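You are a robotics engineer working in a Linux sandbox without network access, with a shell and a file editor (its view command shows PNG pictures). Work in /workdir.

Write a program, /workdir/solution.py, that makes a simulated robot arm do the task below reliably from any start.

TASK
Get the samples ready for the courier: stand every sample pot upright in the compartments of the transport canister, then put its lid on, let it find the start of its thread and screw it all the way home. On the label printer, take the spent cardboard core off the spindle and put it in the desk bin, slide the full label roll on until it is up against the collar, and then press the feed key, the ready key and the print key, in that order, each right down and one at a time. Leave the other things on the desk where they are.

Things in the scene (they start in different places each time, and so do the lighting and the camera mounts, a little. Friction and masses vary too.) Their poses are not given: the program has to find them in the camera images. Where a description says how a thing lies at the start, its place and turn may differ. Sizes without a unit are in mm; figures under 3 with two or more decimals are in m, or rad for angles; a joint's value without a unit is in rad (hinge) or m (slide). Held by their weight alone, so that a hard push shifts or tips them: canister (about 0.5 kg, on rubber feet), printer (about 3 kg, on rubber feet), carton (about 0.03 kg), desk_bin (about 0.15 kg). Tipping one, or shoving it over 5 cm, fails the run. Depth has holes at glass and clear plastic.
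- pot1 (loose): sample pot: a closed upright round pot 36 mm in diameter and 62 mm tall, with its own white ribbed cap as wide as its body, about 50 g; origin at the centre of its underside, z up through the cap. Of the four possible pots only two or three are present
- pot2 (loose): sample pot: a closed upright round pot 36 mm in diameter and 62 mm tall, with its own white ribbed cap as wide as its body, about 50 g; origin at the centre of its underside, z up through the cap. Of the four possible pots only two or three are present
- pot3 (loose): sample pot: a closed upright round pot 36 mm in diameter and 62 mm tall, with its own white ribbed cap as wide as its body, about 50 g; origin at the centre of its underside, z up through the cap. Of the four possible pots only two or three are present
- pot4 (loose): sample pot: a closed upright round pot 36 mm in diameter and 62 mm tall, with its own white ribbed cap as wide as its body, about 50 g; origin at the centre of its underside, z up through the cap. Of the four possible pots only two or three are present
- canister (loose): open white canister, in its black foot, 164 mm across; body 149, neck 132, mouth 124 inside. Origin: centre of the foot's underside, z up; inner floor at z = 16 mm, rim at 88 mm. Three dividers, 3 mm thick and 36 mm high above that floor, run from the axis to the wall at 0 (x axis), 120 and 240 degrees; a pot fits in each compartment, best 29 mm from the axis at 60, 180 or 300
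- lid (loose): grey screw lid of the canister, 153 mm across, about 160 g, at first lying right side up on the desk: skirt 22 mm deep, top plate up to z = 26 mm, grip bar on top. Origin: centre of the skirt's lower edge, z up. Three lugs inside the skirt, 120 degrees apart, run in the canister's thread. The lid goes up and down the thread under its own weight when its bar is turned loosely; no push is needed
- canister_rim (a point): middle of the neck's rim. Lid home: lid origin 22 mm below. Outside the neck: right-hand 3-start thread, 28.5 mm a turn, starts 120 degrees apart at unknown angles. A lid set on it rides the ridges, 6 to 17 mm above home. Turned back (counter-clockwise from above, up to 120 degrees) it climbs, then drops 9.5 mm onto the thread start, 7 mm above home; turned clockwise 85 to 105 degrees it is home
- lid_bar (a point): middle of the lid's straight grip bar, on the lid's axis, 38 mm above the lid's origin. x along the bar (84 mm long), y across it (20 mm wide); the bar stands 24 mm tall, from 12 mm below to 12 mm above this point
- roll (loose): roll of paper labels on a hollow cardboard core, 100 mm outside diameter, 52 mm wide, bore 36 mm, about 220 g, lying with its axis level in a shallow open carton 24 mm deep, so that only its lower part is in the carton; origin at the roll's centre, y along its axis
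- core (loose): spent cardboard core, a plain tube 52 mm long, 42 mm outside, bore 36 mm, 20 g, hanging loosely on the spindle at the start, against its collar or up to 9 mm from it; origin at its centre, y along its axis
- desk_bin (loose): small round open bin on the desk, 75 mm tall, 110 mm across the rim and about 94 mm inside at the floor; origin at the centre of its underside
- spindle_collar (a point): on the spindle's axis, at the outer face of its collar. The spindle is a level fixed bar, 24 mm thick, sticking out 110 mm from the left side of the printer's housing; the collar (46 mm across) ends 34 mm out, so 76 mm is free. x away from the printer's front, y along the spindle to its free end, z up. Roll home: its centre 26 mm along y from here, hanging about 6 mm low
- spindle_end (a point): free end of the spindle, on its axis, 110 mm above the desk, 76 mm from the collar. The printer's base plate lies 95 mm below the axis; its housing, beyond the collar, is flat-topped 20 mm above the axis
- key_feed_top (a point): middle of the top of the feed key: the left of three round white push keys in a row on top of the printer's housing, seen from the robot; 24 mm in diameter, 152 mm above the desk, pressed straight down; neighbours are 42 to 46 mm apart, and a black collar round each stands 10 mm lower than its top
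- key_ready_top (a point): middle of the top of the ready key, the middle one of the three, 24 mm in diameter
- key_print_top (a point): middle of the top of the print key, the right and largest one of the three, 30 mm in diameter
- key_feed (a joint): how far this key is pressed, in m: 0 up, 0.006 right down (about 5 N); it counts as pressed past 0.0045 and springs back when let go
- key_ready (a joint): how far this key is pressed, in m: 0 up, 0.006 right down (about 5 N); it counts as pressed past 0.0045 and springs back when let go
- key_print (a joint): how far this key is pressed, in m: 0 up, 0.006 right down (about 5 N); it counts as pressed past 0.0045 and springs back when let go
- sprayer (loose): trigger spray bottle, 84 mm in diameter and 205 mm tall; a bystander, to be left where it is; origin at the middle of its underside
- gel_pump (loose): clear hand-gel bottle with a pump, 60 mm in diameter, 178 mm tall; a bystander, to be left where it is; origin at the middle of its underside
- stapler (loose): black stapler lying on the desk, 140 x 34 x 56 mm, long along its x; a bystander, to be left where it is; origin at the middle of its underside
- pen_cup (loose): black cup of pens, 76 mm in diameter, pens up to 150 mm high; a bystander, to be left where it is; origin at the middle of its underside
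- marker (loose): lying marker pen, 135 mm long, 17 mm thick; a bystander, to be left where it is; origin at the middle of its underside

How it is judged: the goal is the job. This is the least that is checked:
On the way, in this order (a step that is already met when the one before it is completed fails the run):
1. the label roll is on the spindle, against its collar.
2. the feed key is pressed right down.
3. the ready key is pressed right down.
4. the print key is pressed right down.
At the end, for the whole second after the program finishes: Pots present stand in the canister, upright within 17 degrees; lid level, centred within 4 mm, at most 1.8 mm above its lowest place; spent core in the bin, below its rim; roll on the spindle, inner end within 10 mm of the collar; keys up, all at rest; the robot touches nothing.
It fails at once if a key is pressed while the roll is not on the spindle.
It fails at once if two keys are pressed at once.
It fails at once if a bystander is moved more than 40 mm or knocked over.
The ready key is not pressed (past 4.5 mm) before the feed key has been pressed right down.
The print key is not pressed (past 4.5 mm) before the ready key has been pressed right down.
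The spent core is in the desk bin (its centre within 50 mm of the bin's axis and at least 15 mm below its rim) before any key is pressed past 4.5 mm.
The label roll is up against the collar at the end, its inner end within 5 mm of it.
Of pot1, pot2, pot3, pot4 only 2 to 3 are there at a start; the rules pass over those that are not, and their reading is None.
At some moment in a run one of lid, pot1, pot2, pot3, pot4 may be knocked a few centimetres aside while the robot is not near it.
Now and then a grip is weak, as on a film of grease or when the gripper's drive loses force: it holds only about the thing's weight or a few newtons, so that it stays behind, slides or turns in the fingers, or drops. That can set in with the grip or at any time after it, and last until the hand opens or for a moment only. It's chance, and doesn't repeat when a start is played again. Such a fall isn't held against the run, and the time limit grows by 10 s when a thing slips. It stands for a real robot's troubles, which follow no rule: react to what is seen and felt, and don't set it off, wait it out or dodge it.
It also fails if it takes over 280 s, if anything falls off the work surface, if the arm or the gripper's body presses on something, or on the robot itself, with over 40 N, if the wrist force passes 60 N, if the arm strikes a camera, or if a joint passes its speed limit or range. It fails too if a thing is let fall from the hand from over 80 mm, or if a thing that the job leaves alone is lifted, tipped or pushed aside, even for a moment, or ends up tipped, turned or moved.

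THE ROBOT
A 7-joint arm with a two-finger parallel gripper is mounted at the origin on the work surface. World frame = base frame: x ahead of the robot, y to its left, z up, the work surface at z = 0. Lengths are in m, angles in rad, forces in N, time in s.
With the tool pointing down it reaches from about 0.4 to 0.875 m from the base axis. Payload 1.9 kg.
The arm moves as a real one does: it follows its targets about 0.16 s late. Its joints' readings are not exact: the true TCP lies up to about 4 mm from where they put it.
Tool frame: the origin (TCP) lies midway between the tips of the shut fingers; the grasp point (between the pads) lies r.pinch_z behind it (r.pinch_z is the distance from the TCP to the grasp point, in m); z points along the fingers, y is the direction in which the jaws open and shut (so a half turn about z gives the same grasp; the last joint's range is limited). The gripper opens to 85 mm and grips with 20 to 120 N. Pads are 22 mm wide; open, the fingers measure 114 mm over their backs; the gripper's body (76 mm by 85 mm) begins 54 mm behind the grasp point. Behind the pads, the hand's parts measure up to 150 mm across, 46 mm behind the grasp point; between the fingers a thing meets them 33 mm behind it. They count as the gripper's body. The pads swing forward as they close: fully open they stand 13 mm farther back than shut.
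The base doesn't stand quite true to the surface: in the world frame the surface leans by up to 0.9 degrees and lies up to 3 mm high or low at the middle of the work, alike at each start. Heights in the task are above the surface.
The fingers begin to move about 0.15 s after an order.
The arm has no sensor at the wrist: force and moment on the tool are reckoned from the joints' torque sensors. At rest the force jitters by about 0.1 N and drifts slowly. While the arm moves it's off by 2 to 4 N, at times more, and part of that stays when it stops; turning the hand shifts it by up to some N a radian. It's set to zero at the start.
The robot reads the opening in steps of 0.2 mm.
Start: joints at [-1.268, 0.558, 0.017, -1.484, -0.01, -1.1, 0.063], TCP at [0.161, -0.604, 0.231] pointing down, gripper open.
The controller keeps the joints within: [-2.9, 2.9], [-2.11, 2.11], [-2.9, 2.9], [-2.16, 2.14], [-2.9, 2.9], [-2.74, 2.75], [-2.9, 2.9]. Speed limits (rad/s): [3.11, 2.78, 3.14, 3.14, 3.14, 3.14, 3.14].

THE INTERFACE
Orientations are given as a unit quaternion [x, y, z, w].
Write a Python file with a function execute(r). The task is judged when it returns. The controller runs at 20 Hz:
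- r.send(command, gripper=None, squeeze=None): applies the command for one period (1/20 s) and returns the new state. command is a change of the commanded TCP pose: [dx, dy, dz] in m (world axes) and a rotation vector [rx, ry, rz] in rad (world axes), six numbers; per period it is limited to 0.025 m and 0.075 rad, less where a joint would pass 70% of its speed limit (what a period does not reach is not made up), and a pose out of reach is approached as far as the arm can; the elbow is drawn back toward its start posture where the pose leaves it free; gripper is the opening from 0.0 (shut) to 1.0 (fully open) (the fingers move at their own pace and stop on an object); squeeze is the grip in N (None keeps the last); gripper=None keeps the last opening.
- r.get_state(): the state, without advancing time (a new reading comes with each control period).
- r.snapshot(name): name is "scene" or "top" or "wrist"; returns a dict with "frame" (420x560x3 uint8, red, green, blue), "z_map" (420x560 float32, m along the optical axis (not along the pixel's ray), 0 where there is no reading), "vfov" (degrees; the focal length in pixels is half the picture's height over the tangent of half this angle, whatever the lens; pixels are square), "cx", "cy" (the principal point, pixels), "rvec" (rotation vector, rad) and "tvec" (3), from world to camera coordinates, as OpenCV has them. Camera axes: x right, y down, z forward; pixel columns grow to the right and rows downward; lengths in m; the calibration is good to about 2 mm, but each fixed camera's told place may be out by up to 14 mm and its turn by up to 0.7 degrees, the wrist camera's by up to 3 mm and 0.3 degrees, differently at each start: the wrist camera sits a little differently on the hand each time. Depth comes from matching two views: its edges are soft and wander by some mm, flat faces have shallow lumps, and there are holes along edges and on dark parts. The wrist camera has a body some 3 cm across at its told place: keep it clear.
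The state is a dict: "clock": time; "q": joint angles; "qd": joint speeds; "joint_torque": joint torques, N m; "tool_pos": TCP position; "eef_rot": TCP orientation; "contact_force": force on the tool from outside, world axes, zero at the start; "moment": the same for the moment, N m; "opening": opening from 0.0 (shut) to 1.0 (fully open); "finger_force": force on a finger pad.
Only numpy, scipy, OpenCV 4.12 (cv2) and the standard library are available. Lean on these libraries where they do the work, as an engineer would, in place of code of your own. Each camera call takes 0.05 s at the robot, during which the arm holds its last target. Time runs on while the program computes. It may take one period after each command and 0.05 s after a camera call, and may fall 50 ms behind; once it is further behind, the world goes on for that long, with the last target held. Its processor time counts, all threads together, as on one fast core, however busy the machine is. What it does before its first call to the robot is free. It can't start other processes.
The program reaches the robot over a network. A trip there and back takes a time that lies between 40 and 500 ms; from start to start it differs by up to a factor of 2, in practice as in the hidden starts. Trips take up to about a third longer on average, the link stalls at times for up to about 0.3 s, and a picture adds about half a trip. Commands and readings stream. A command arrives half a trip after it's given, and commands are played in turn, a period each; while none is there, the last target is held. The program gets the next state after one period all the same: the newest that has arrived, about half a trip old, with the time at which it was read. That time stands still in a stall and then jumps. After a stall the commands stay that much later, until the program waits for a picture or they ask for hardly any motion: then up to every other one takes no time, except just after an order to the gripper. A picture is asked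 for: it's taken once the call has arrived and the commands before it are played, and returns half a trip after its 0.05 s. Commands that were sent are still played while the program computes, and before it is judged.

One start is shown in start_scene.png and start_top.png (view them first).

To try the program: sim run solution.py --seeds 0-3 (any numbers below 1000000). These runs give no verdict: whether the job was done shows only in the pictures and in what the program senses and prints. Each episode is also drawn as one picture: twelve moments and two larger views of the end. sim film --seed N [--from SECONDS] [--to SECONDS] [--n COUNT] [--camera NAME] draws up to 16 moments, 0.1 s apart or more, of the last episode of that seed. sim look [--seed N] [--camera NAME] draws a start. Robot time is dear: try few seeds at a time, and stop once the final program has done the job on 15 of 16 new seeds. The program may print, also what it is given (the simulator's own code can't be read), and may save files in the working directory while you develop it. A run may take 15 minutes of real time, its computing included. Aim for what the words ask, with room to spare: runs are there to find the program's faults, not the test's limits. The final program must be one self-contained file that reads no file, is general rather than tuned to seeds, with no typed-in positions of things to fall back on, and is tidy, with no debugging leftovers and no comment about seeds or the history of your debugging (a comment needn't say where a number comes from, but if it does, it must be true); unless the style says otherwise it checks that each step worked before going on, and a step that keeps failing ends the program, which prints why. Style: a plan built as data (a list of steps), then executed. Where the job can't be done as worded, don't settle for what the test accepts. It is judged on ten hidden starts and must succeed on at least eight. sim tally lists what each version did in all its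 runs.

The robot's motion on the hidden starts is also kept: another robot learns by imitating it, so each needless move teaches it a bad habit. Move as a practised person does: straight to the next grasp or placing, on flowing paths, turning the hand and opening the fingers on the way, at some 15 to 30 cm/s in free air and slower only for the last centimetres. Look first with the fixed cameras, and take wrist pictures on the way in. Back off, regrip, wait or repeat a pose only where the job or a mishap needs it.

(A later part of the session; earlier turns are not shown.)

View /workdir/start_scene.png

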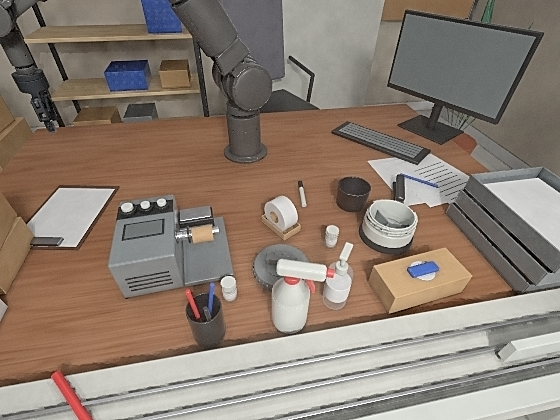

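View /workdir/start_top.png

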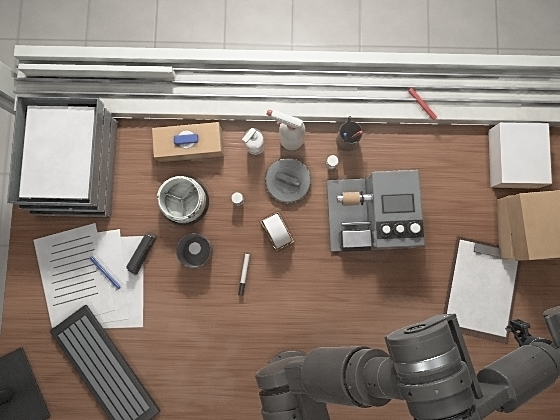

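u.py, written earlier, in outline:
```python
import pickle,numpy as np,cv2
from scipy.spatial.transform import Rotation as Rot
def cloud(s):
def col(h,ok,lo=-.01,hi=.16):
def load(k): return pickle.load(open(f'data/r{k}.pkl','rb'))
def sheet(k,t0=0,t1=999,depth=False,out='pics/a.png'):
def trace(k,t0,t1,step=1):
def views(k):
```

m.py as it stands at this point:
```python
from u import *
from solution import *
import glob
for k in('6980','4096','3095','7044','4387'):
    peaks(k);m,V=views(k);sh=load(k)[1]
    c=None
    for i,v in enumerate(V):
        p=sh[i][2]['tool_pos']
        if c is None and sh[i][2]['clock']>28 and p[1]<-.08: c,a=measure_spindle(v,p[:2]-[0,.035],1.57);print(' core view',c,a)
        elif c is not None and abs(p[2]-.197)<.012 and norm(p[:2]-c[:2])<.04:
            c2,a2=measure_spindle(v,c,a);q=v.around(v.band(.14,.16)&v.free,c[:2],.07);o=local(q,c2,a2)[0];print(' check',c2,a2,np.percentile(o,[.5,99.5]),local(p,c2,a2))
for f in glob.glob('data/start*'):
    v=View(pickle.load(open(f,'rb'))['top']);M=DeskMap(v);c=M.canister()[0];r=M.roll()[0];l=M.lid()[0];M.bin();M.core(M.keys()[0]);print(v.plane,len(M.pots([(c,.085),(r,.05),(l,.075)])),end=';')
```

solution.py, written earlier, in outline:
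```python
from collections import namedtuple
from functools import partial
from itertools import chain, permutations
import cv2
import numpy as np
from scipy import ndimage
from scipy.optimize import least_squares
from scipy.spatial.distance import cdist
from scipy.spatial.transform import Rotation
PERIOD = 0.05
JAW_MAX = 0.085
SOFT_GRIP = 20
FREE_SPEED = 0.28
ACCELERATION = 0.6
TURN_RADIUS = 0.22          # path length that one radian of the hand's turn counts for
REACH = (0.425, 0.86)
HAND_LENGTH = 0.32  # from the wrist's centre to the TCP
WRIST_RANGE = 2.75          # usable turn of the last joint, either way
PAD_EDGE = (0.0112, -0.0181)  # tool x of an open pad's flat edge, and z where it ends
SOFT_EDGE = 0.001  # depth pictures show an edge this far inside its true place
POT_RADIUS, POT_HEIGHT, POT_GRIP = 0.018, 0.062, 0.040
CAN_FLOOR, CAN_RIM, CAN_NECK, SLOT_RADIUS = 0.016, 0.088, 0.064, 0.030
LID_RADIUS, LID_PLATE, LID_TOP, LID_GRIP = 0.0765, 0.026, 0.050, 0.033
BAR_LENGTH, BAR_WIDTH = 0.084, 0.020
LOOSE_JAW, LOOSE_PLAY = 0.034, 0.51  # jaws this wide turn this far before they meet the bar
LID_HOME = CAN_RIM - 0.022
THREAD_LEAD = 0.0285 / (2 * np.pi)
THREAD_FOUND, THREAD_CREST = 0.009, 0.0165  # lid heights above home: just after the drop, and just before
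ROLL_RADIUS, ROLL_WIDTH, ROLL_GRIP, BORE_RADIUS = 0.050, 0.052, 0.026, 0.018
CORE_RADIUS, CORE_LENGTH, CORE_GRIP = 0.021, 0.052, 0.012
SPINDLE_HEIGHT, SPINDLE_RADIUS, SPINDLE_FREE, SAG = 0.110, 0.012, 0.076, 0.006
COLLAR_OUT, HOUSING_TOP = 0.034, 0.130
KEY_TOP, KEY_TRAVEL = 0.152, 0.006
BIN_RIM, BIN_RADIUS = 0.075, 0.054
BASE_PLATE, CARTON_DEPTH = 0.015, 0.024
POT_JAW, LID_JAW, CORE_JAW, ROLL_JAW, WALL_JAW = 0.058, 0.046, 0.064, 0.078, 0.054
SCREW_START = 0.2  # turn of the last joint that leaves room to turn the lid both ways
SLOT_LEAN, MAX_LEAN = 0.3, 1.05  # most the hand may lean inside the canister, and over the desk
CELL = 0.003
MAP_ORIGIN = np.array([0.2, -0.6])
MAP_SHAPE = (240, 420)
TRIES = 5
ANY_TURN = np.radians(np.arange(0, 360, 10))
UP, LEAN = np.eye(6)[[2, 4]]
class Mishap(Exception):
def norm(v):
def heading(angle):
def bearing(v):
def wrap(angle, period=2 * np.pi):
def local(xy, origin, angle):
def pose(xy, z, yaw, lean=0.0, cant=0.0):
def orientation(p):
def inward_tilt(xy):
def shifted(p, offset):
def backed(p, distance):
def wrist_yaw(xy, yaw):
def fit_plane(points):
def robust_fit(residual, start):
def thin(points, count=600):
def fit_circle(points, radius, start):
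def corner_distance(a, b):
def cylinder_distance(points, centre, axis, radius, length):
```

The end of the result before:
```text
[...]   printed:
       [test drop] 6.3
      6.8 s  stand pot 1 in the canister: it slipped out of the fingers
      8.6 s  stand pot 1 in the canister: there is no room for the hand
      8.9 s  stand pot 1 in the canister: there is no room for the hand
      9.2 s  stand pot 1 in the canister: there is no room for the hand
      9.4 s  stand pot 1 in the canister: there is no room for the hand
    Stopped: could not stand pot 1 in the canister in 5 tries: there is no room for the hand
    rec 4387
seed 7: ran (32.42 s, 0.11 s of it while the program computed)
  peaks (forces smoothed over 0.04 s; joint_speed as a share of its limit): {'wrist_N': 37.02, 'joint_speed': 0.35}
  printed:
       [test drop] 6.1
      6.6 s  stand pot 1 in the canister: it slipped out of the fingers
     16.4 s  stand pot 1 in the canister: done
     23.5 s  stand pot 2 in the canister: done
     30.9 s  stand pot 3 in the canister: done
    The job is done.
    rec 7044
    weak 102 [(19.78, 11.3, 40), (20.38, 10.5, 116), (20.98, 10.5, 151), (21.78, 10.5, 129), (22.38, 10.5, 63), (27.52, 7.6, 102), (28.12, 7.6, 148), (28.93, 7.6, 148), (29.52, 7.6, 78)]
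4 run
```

```bash
cd /workdir; python3 -c "
from u import *
sheet('6831',5,30);sheet('2362',6,48,out='pics/b.png');sheet('4387',6,8.7,True,out='pics/c.png');trace('6831',9,26,10)
a,b,c=[cv2.imread('pics/%s.png'%n) for n in 'abc'];cv2.imwrite('pics/a.png',np.vstack([cv2.copyMakeBorder(x,0,8,0,1600-x.shape[1],0) for x in(a,b,c)]))"; sim film --seed 3 --from 10 --to 26 --n 16 --camera scene
```

View /workdir/pics/a.png

```text
picture: /workdir/pics/part_2_3.png
Traceback (most recent call last):
  File "<string>", line 3, in <module>
    sheet('6831',5,30);sheet('2362',6,48,out='pics/b.png');sheet('4387',6,8.7,True,out='pics/c.png');trace('6831',9,26,10)
                                                           ~~~~~^^^^^^^^^^^^^^^^^^^^^^^^^^^^^^^^^^^^
  File "/workdir/u.py", line 20, in sheet
    while len(ims)%w: ims.append(ims[0]*0)
          ~~~~~~~~^~
ZeroDivisionError: integer modulo by zero
```

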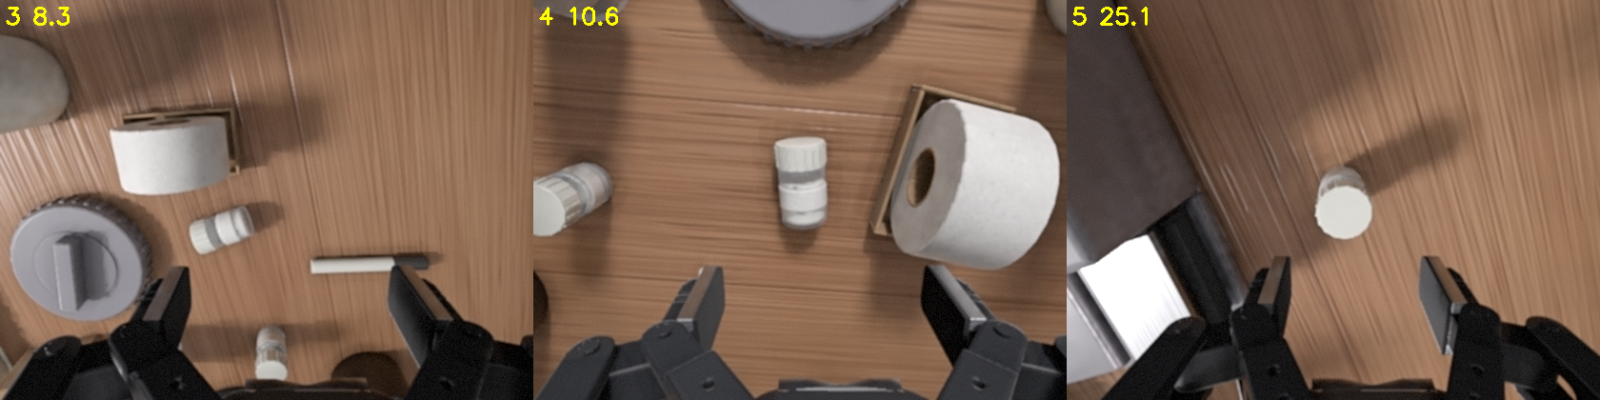

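```bash
cd /workdir; python3 -c "
from u import *
sheet('2362',6,48,out='pics/b.png');sheet('4387',8.5,8.95,True,out='pics/c.png');trace('2362',30,46,12)
b,c=[cv2.imread('pics/%s.png'%n) for n in 'bc'];cv2.imwrite('pics/a.png',np.vstack([cv2.copyMakeBorder(x,0,8,0,1600-x.shape[1],0) for x in(b,c)]))"
```

View /workdir/pics/a.png

View /workdir/pics/part_2_3.png

```text
30.31 [604.6 -89.  136.7] [-1.2 -0.4 -0.5] yaw 91 F [ 9.2  6.5 -1.1] Mz 0.76 g 46 46.0 0
30.91 [648.6 -45.1 130.7] [-23.7 -22.1   9.2] yaw 102 F [ 7.9  4.6 -1.1] Mz 0.59 g 58 54.3 0
31.51 [707.4  13.5 122.7] [-20.2 -17.4   8.3] yaw 137 F [4.8 5.2 0.7] Mz 0.37 g 58 57.9 0
32.52 [714.5  20.  119.2] [3.1 0.4 4.2] yaw 151 F [ 3.6  7.5 -1.6] Mz 0.46 g 58 57.9 0
33.12 [714.5  17.8 107.8] [4.  1.9 9.1] yaw 135 F [ 5.3  7.8 -0.2] Mz 0.89 g 58 57.9 0
33.72 [714.5  16.3  98. ] [-2.2  1.   0.6] yaw 116 F [7.4 5.  1. ] Mz 1.11 g 58 57.9 0
34.32 [714.2  16.1  99.3] [ 0.3 -1.4  0.5] yaw 112 F [ 7.8  7.4 -1.4] Mz 1.39 g 58 57.9 0
34.92 [713.8  14.7 103.2] [-0.   0.2 -0.8] yaw 109 F [ 7.6  6.5 -2.2] Mz 1.28 g 58 57.9 0
35.52 [713.8  14.7  75.4] [ 2.4  2.1 17.7] yaw 107 F [ 6.8  7.1 -1.4] Mz 1.19 g 58 57.9 0
36.12 [713.8  14.7  45.8] [ 0.2 -0.2 14. ] yaw 108 F [ 8.9  8.2 -1.1] Mz 1.50 g 58 57.9 0
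36.77 [713.5  15.7  45.3] [ 0.3 -1.1 -1.4] yaw 108 F [6.6 7.8 9.7] Mz 1.18 g 0 34.9 21
37.38 [707.7  31.3 140.4] [ -0.2 -12.3 -51. ] yaw 108 F [10.   6.2 -3.9] Mz 1.47 g 0 34.0 52
37.98 [646.8  56.5 158.5] [ 42.2 -12.8  12.1] yaw 108 F [8.3 7.  0.6] Mz 1.29 g 0 34.0 52
38.58 [532.9 103.5 116.3] [ 48.4 -15.2  18.6] yaw 107 F [ 9.7  6.9 -0.4] Mz 1.49 g 0 34.0 52
39.17 [473.2 128.1  94.2] [ 8.  -0.7  4. ] yaw 105 F [ 7.8  7.3 -1. ] Mz 1.33 g 0 34.0 52
39.77 [473.2 128.1  94.2] [-0.1 -1.2  1.3] yaw 104 F [ 8.5  7.6 -2. ] Mz 1.39 g 0 34.0 52
40.38 [472.9 130.1  73.4] [-0.5  0.9 17.4] yaw 106 F [ 8.6  5.5 -0.7] Mz 1.30 g 0 34.0 52
40.98 [472.9 130.1  47. ] [ 0.2 -0.6  5.5] yaw 106 F [ 9.3  7.1 -0.5] Mz 1.49 g 0 34.0 52
41.58 [472.9 130.1  42.3] [ 0.1 -0.4  2.9] yaw 106 F [ 8.9  5.6 -1.6] Mz 1.36 g 0 34.0 52
42.17 [472.8 130.5  41.7] [ 0.9 -1.   0.6] yaw 106 F [7.3 6.4 0.1] Mz 1.22 g 58 57.9 0
42.77 [464.5 159.5  85.9] [  2.4 -15.7 -18.6] yaw 106 F [ 9.8  6.3 -2.3] Mz 1.49 g 58 57.9 0
43.38 [463.1 164.3 101.9] [-2.3  5.5 -2.5] yaw 106 F [ 7.4  7.5 -2.2] Mz 1.31 g 58 57.9 0
43.98 [468.  147.2 115.3] [-3.4  6.9 -4.5] yaw 91 F [10.3  5.6 -1.3] Mz 1.16 g 58 57.9 0
44.58 [471.1 136.6 123.7] [4.5 4.4 3.1] yaw 73 F [9.  4.5 3.2] Mz 0.60 g 58 57.9 0
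45.35 [471.5 137.5  56.6] [ 0.5  0.  34.4] yaw 70 F [9.1 2.3 0.8] Mz 0.55 g 58 57.9 0
45.95 [471.5 137.5  39.1] [-0.1 -0.4  0.4] yaw 70 F [7.8 2.5 0.8] Mz 0.47 g 0 56.6 0
```

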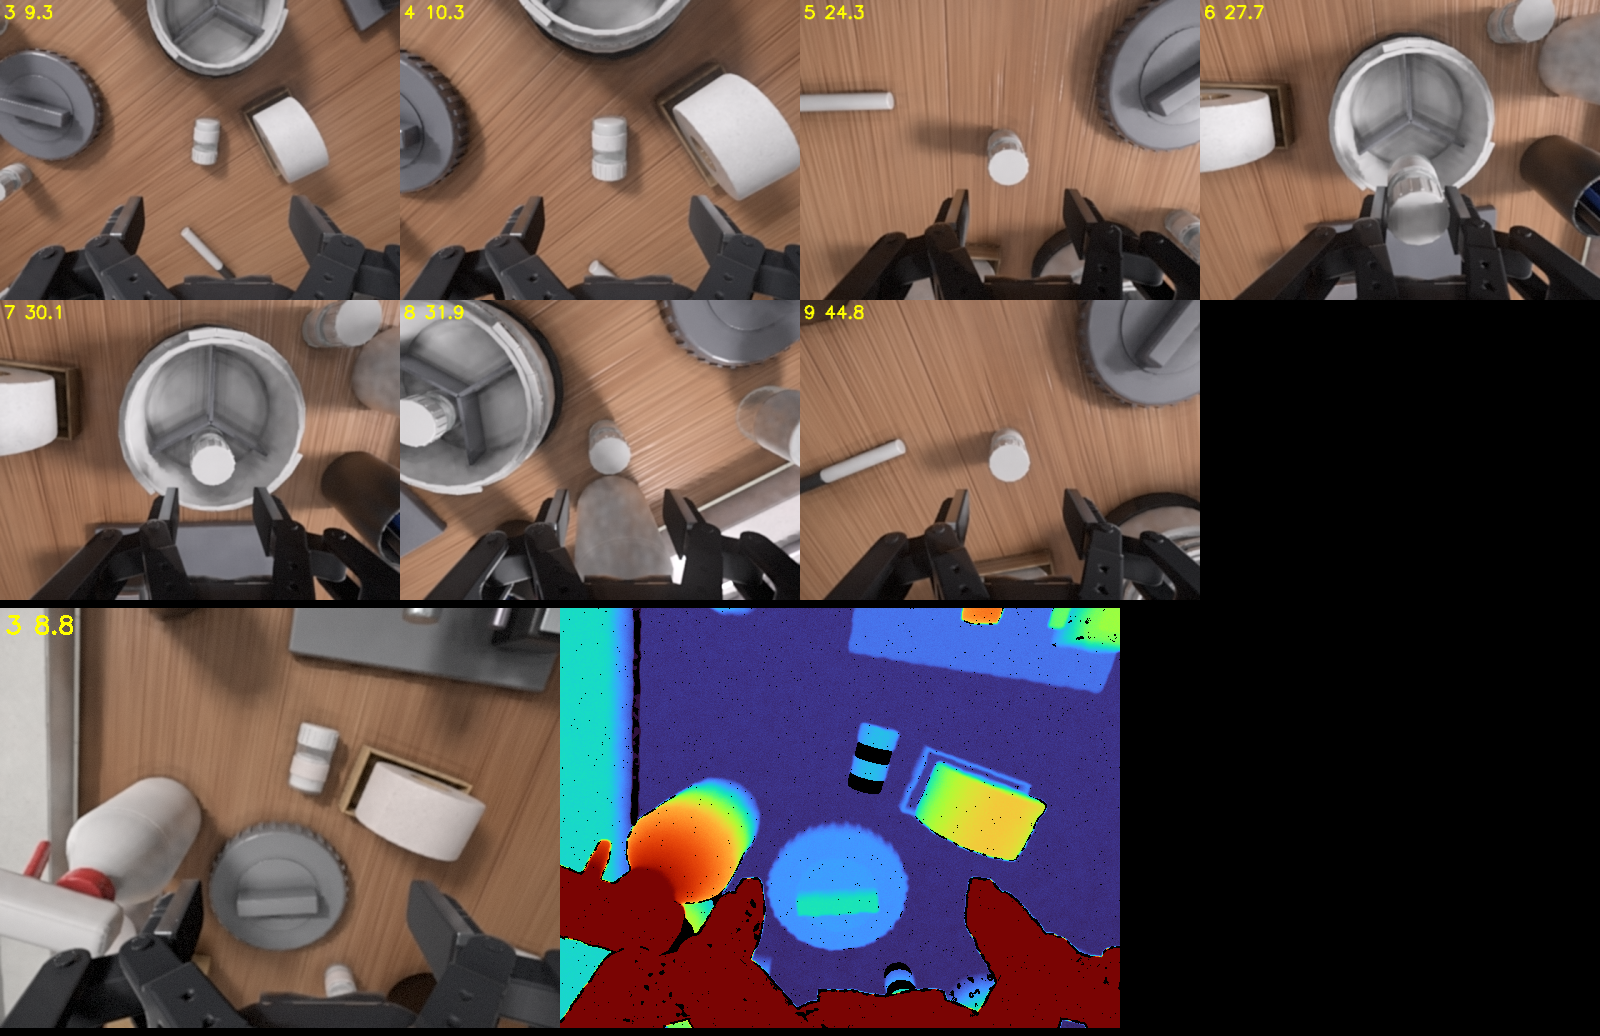

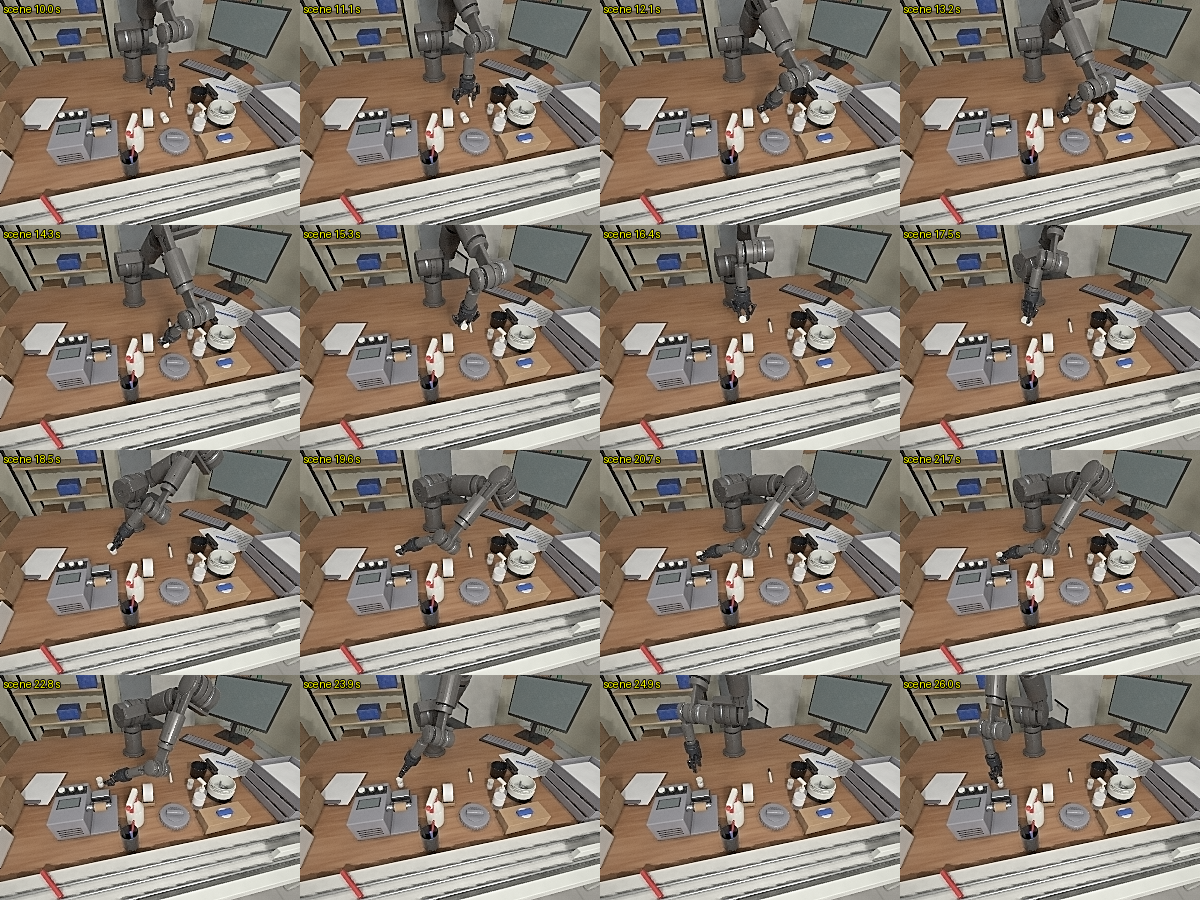

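```bash
cd /workdir; cat >> u.py <<'E'
class Fake:
    def __init__(s,k): s.sh=load(k)[1];s.i=-1
    def snapshot(s,n): s.i+=1;return s.sh[s.i][1]
    def get_state(s): return s.sh[max(s.i,0)][2]
def job_at(k,i):
    import solution as S
    f=Fake(k);j=S.Job(f);j.look();f.i=i-1;v=j.look();j.arm.state=f.get_state();j.arm.pose=j.arm.measured;return j,v
E
cat > m.py <<'E'
from u import *
from solution import *
j,v=job_at('2362',8);xy=standing_pots(v)[0];c=np.r_[xy,.031+v.desk(xy)];room=j.room_around(v,c,UP[:3],.018,.062)
G=j.pot_grasps(c-[0,0,.031],0)
for jaw in(.058,.048):
  for l in(0,.15,.3,.6):
    g=max((g for g in G if abs(abs(g[4])-l)<.01 and abs(wrap(g[3]))+.6*l<2.75),key=lambda g:room.clearance(g,hand_boxes(jaw)));print(jaw,g,[round(room.clearance(g,b[None])*1e3) for b in hand_boxes(jaw)])
j,v=job_at('4387',3);c,a=fallen_pots(v)[0];room=j.room_around(v,c,a,.018,.062);print(c,a)
for side in(1,-1):
  for l in (0,.3,.55,.8):
    at=c+.012*a;g=backed(pose(at,at[2],bearing(side*a),side*l),-.009);print(g,[round(room.clearance(g,b[None])*1e3) for b in hand_boxes(.048)])
E
python3 m.py
```

```text
0.058 [0.7111 0.0219 0.0391 2.618  0.     0.    ] [18, 2, 12, 9, 82, 25, 87]
0.058 [0.7123 0.0205 0.0392 2.2689 0.15   0.    ] [17, 3, 11, 3, 78, 25, 97]
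0.058 [ 0.7146  0.0225  0.0396  0.1745 -0.3     0.    ] [15, 18, 17, 5, 8, 31, 100]
0.058 [ 0.7135  0.0156  0.0412  5.0615 -0.6     0.    ] [7, 7, 20, 21, 38, 19, 51]
0.048 [0.7111 0.0219 0.0391 2.618  0.     0.    ] [22, 7, 12, 9, 82, 25, 87]
0.048 [0.7125 0.0208 0.0392 2.4435 0.15   0.    ] [20, 5, 8, 8, 80, 39, 98]
0.048 [0.7134 0.0192 0.0396 2.2689 0.3    0.    ] [22, 8, 9, 13, 77, 64, 100]
0.048 [ 0.7135  0.0156  0.0412  5.0615 -0.6     0.    ] [9, 11, 20, 21, 38, 19, 51]
[ 0.6256 -0.0226  0.0171] [-0.0433 -0.9991  0.0039]
[ 0.6251 -0.0346  0.0081 -1.6141  0.      0.    ] [8, -3, -5, 13, 13, 68, 66]
[ 0.6252 -0.0319  0.0085 -1.6141  0.3     0.    ] [8, -1, -3, 18, -8, 17, 100]
[ 0.6253 -0.0299  0.0095 -1.6141  0.55    0.    ] [8, 0, 3, -6, -7, -9, 38]
[ 0.6254 -0.0281  0.0109 -1.6141  0.8     0.    ] [8, 2, 16, -9, -8, -12, -11]
[ 0.6251 -0.0346  0.0081  1.5275  0.      0.    ] [8, -3, -5, 13, 59, 68, 66]
[ 0.6252 -0.0319  0.0085  1.5275 -0.3     0.    ] [8, -1, -3, 18, 66, 17, 100]
[ 0.6253 -0.0299  0.0095  1.5275 -0.55    0.    ] [8, 0, 3, -6, 68, -9, 38]
[ 0.6254 -0.0281  0.0109  1.5275 -0.8     0.    ] [8, 2, 16, -9, 31, -12, -11]
```

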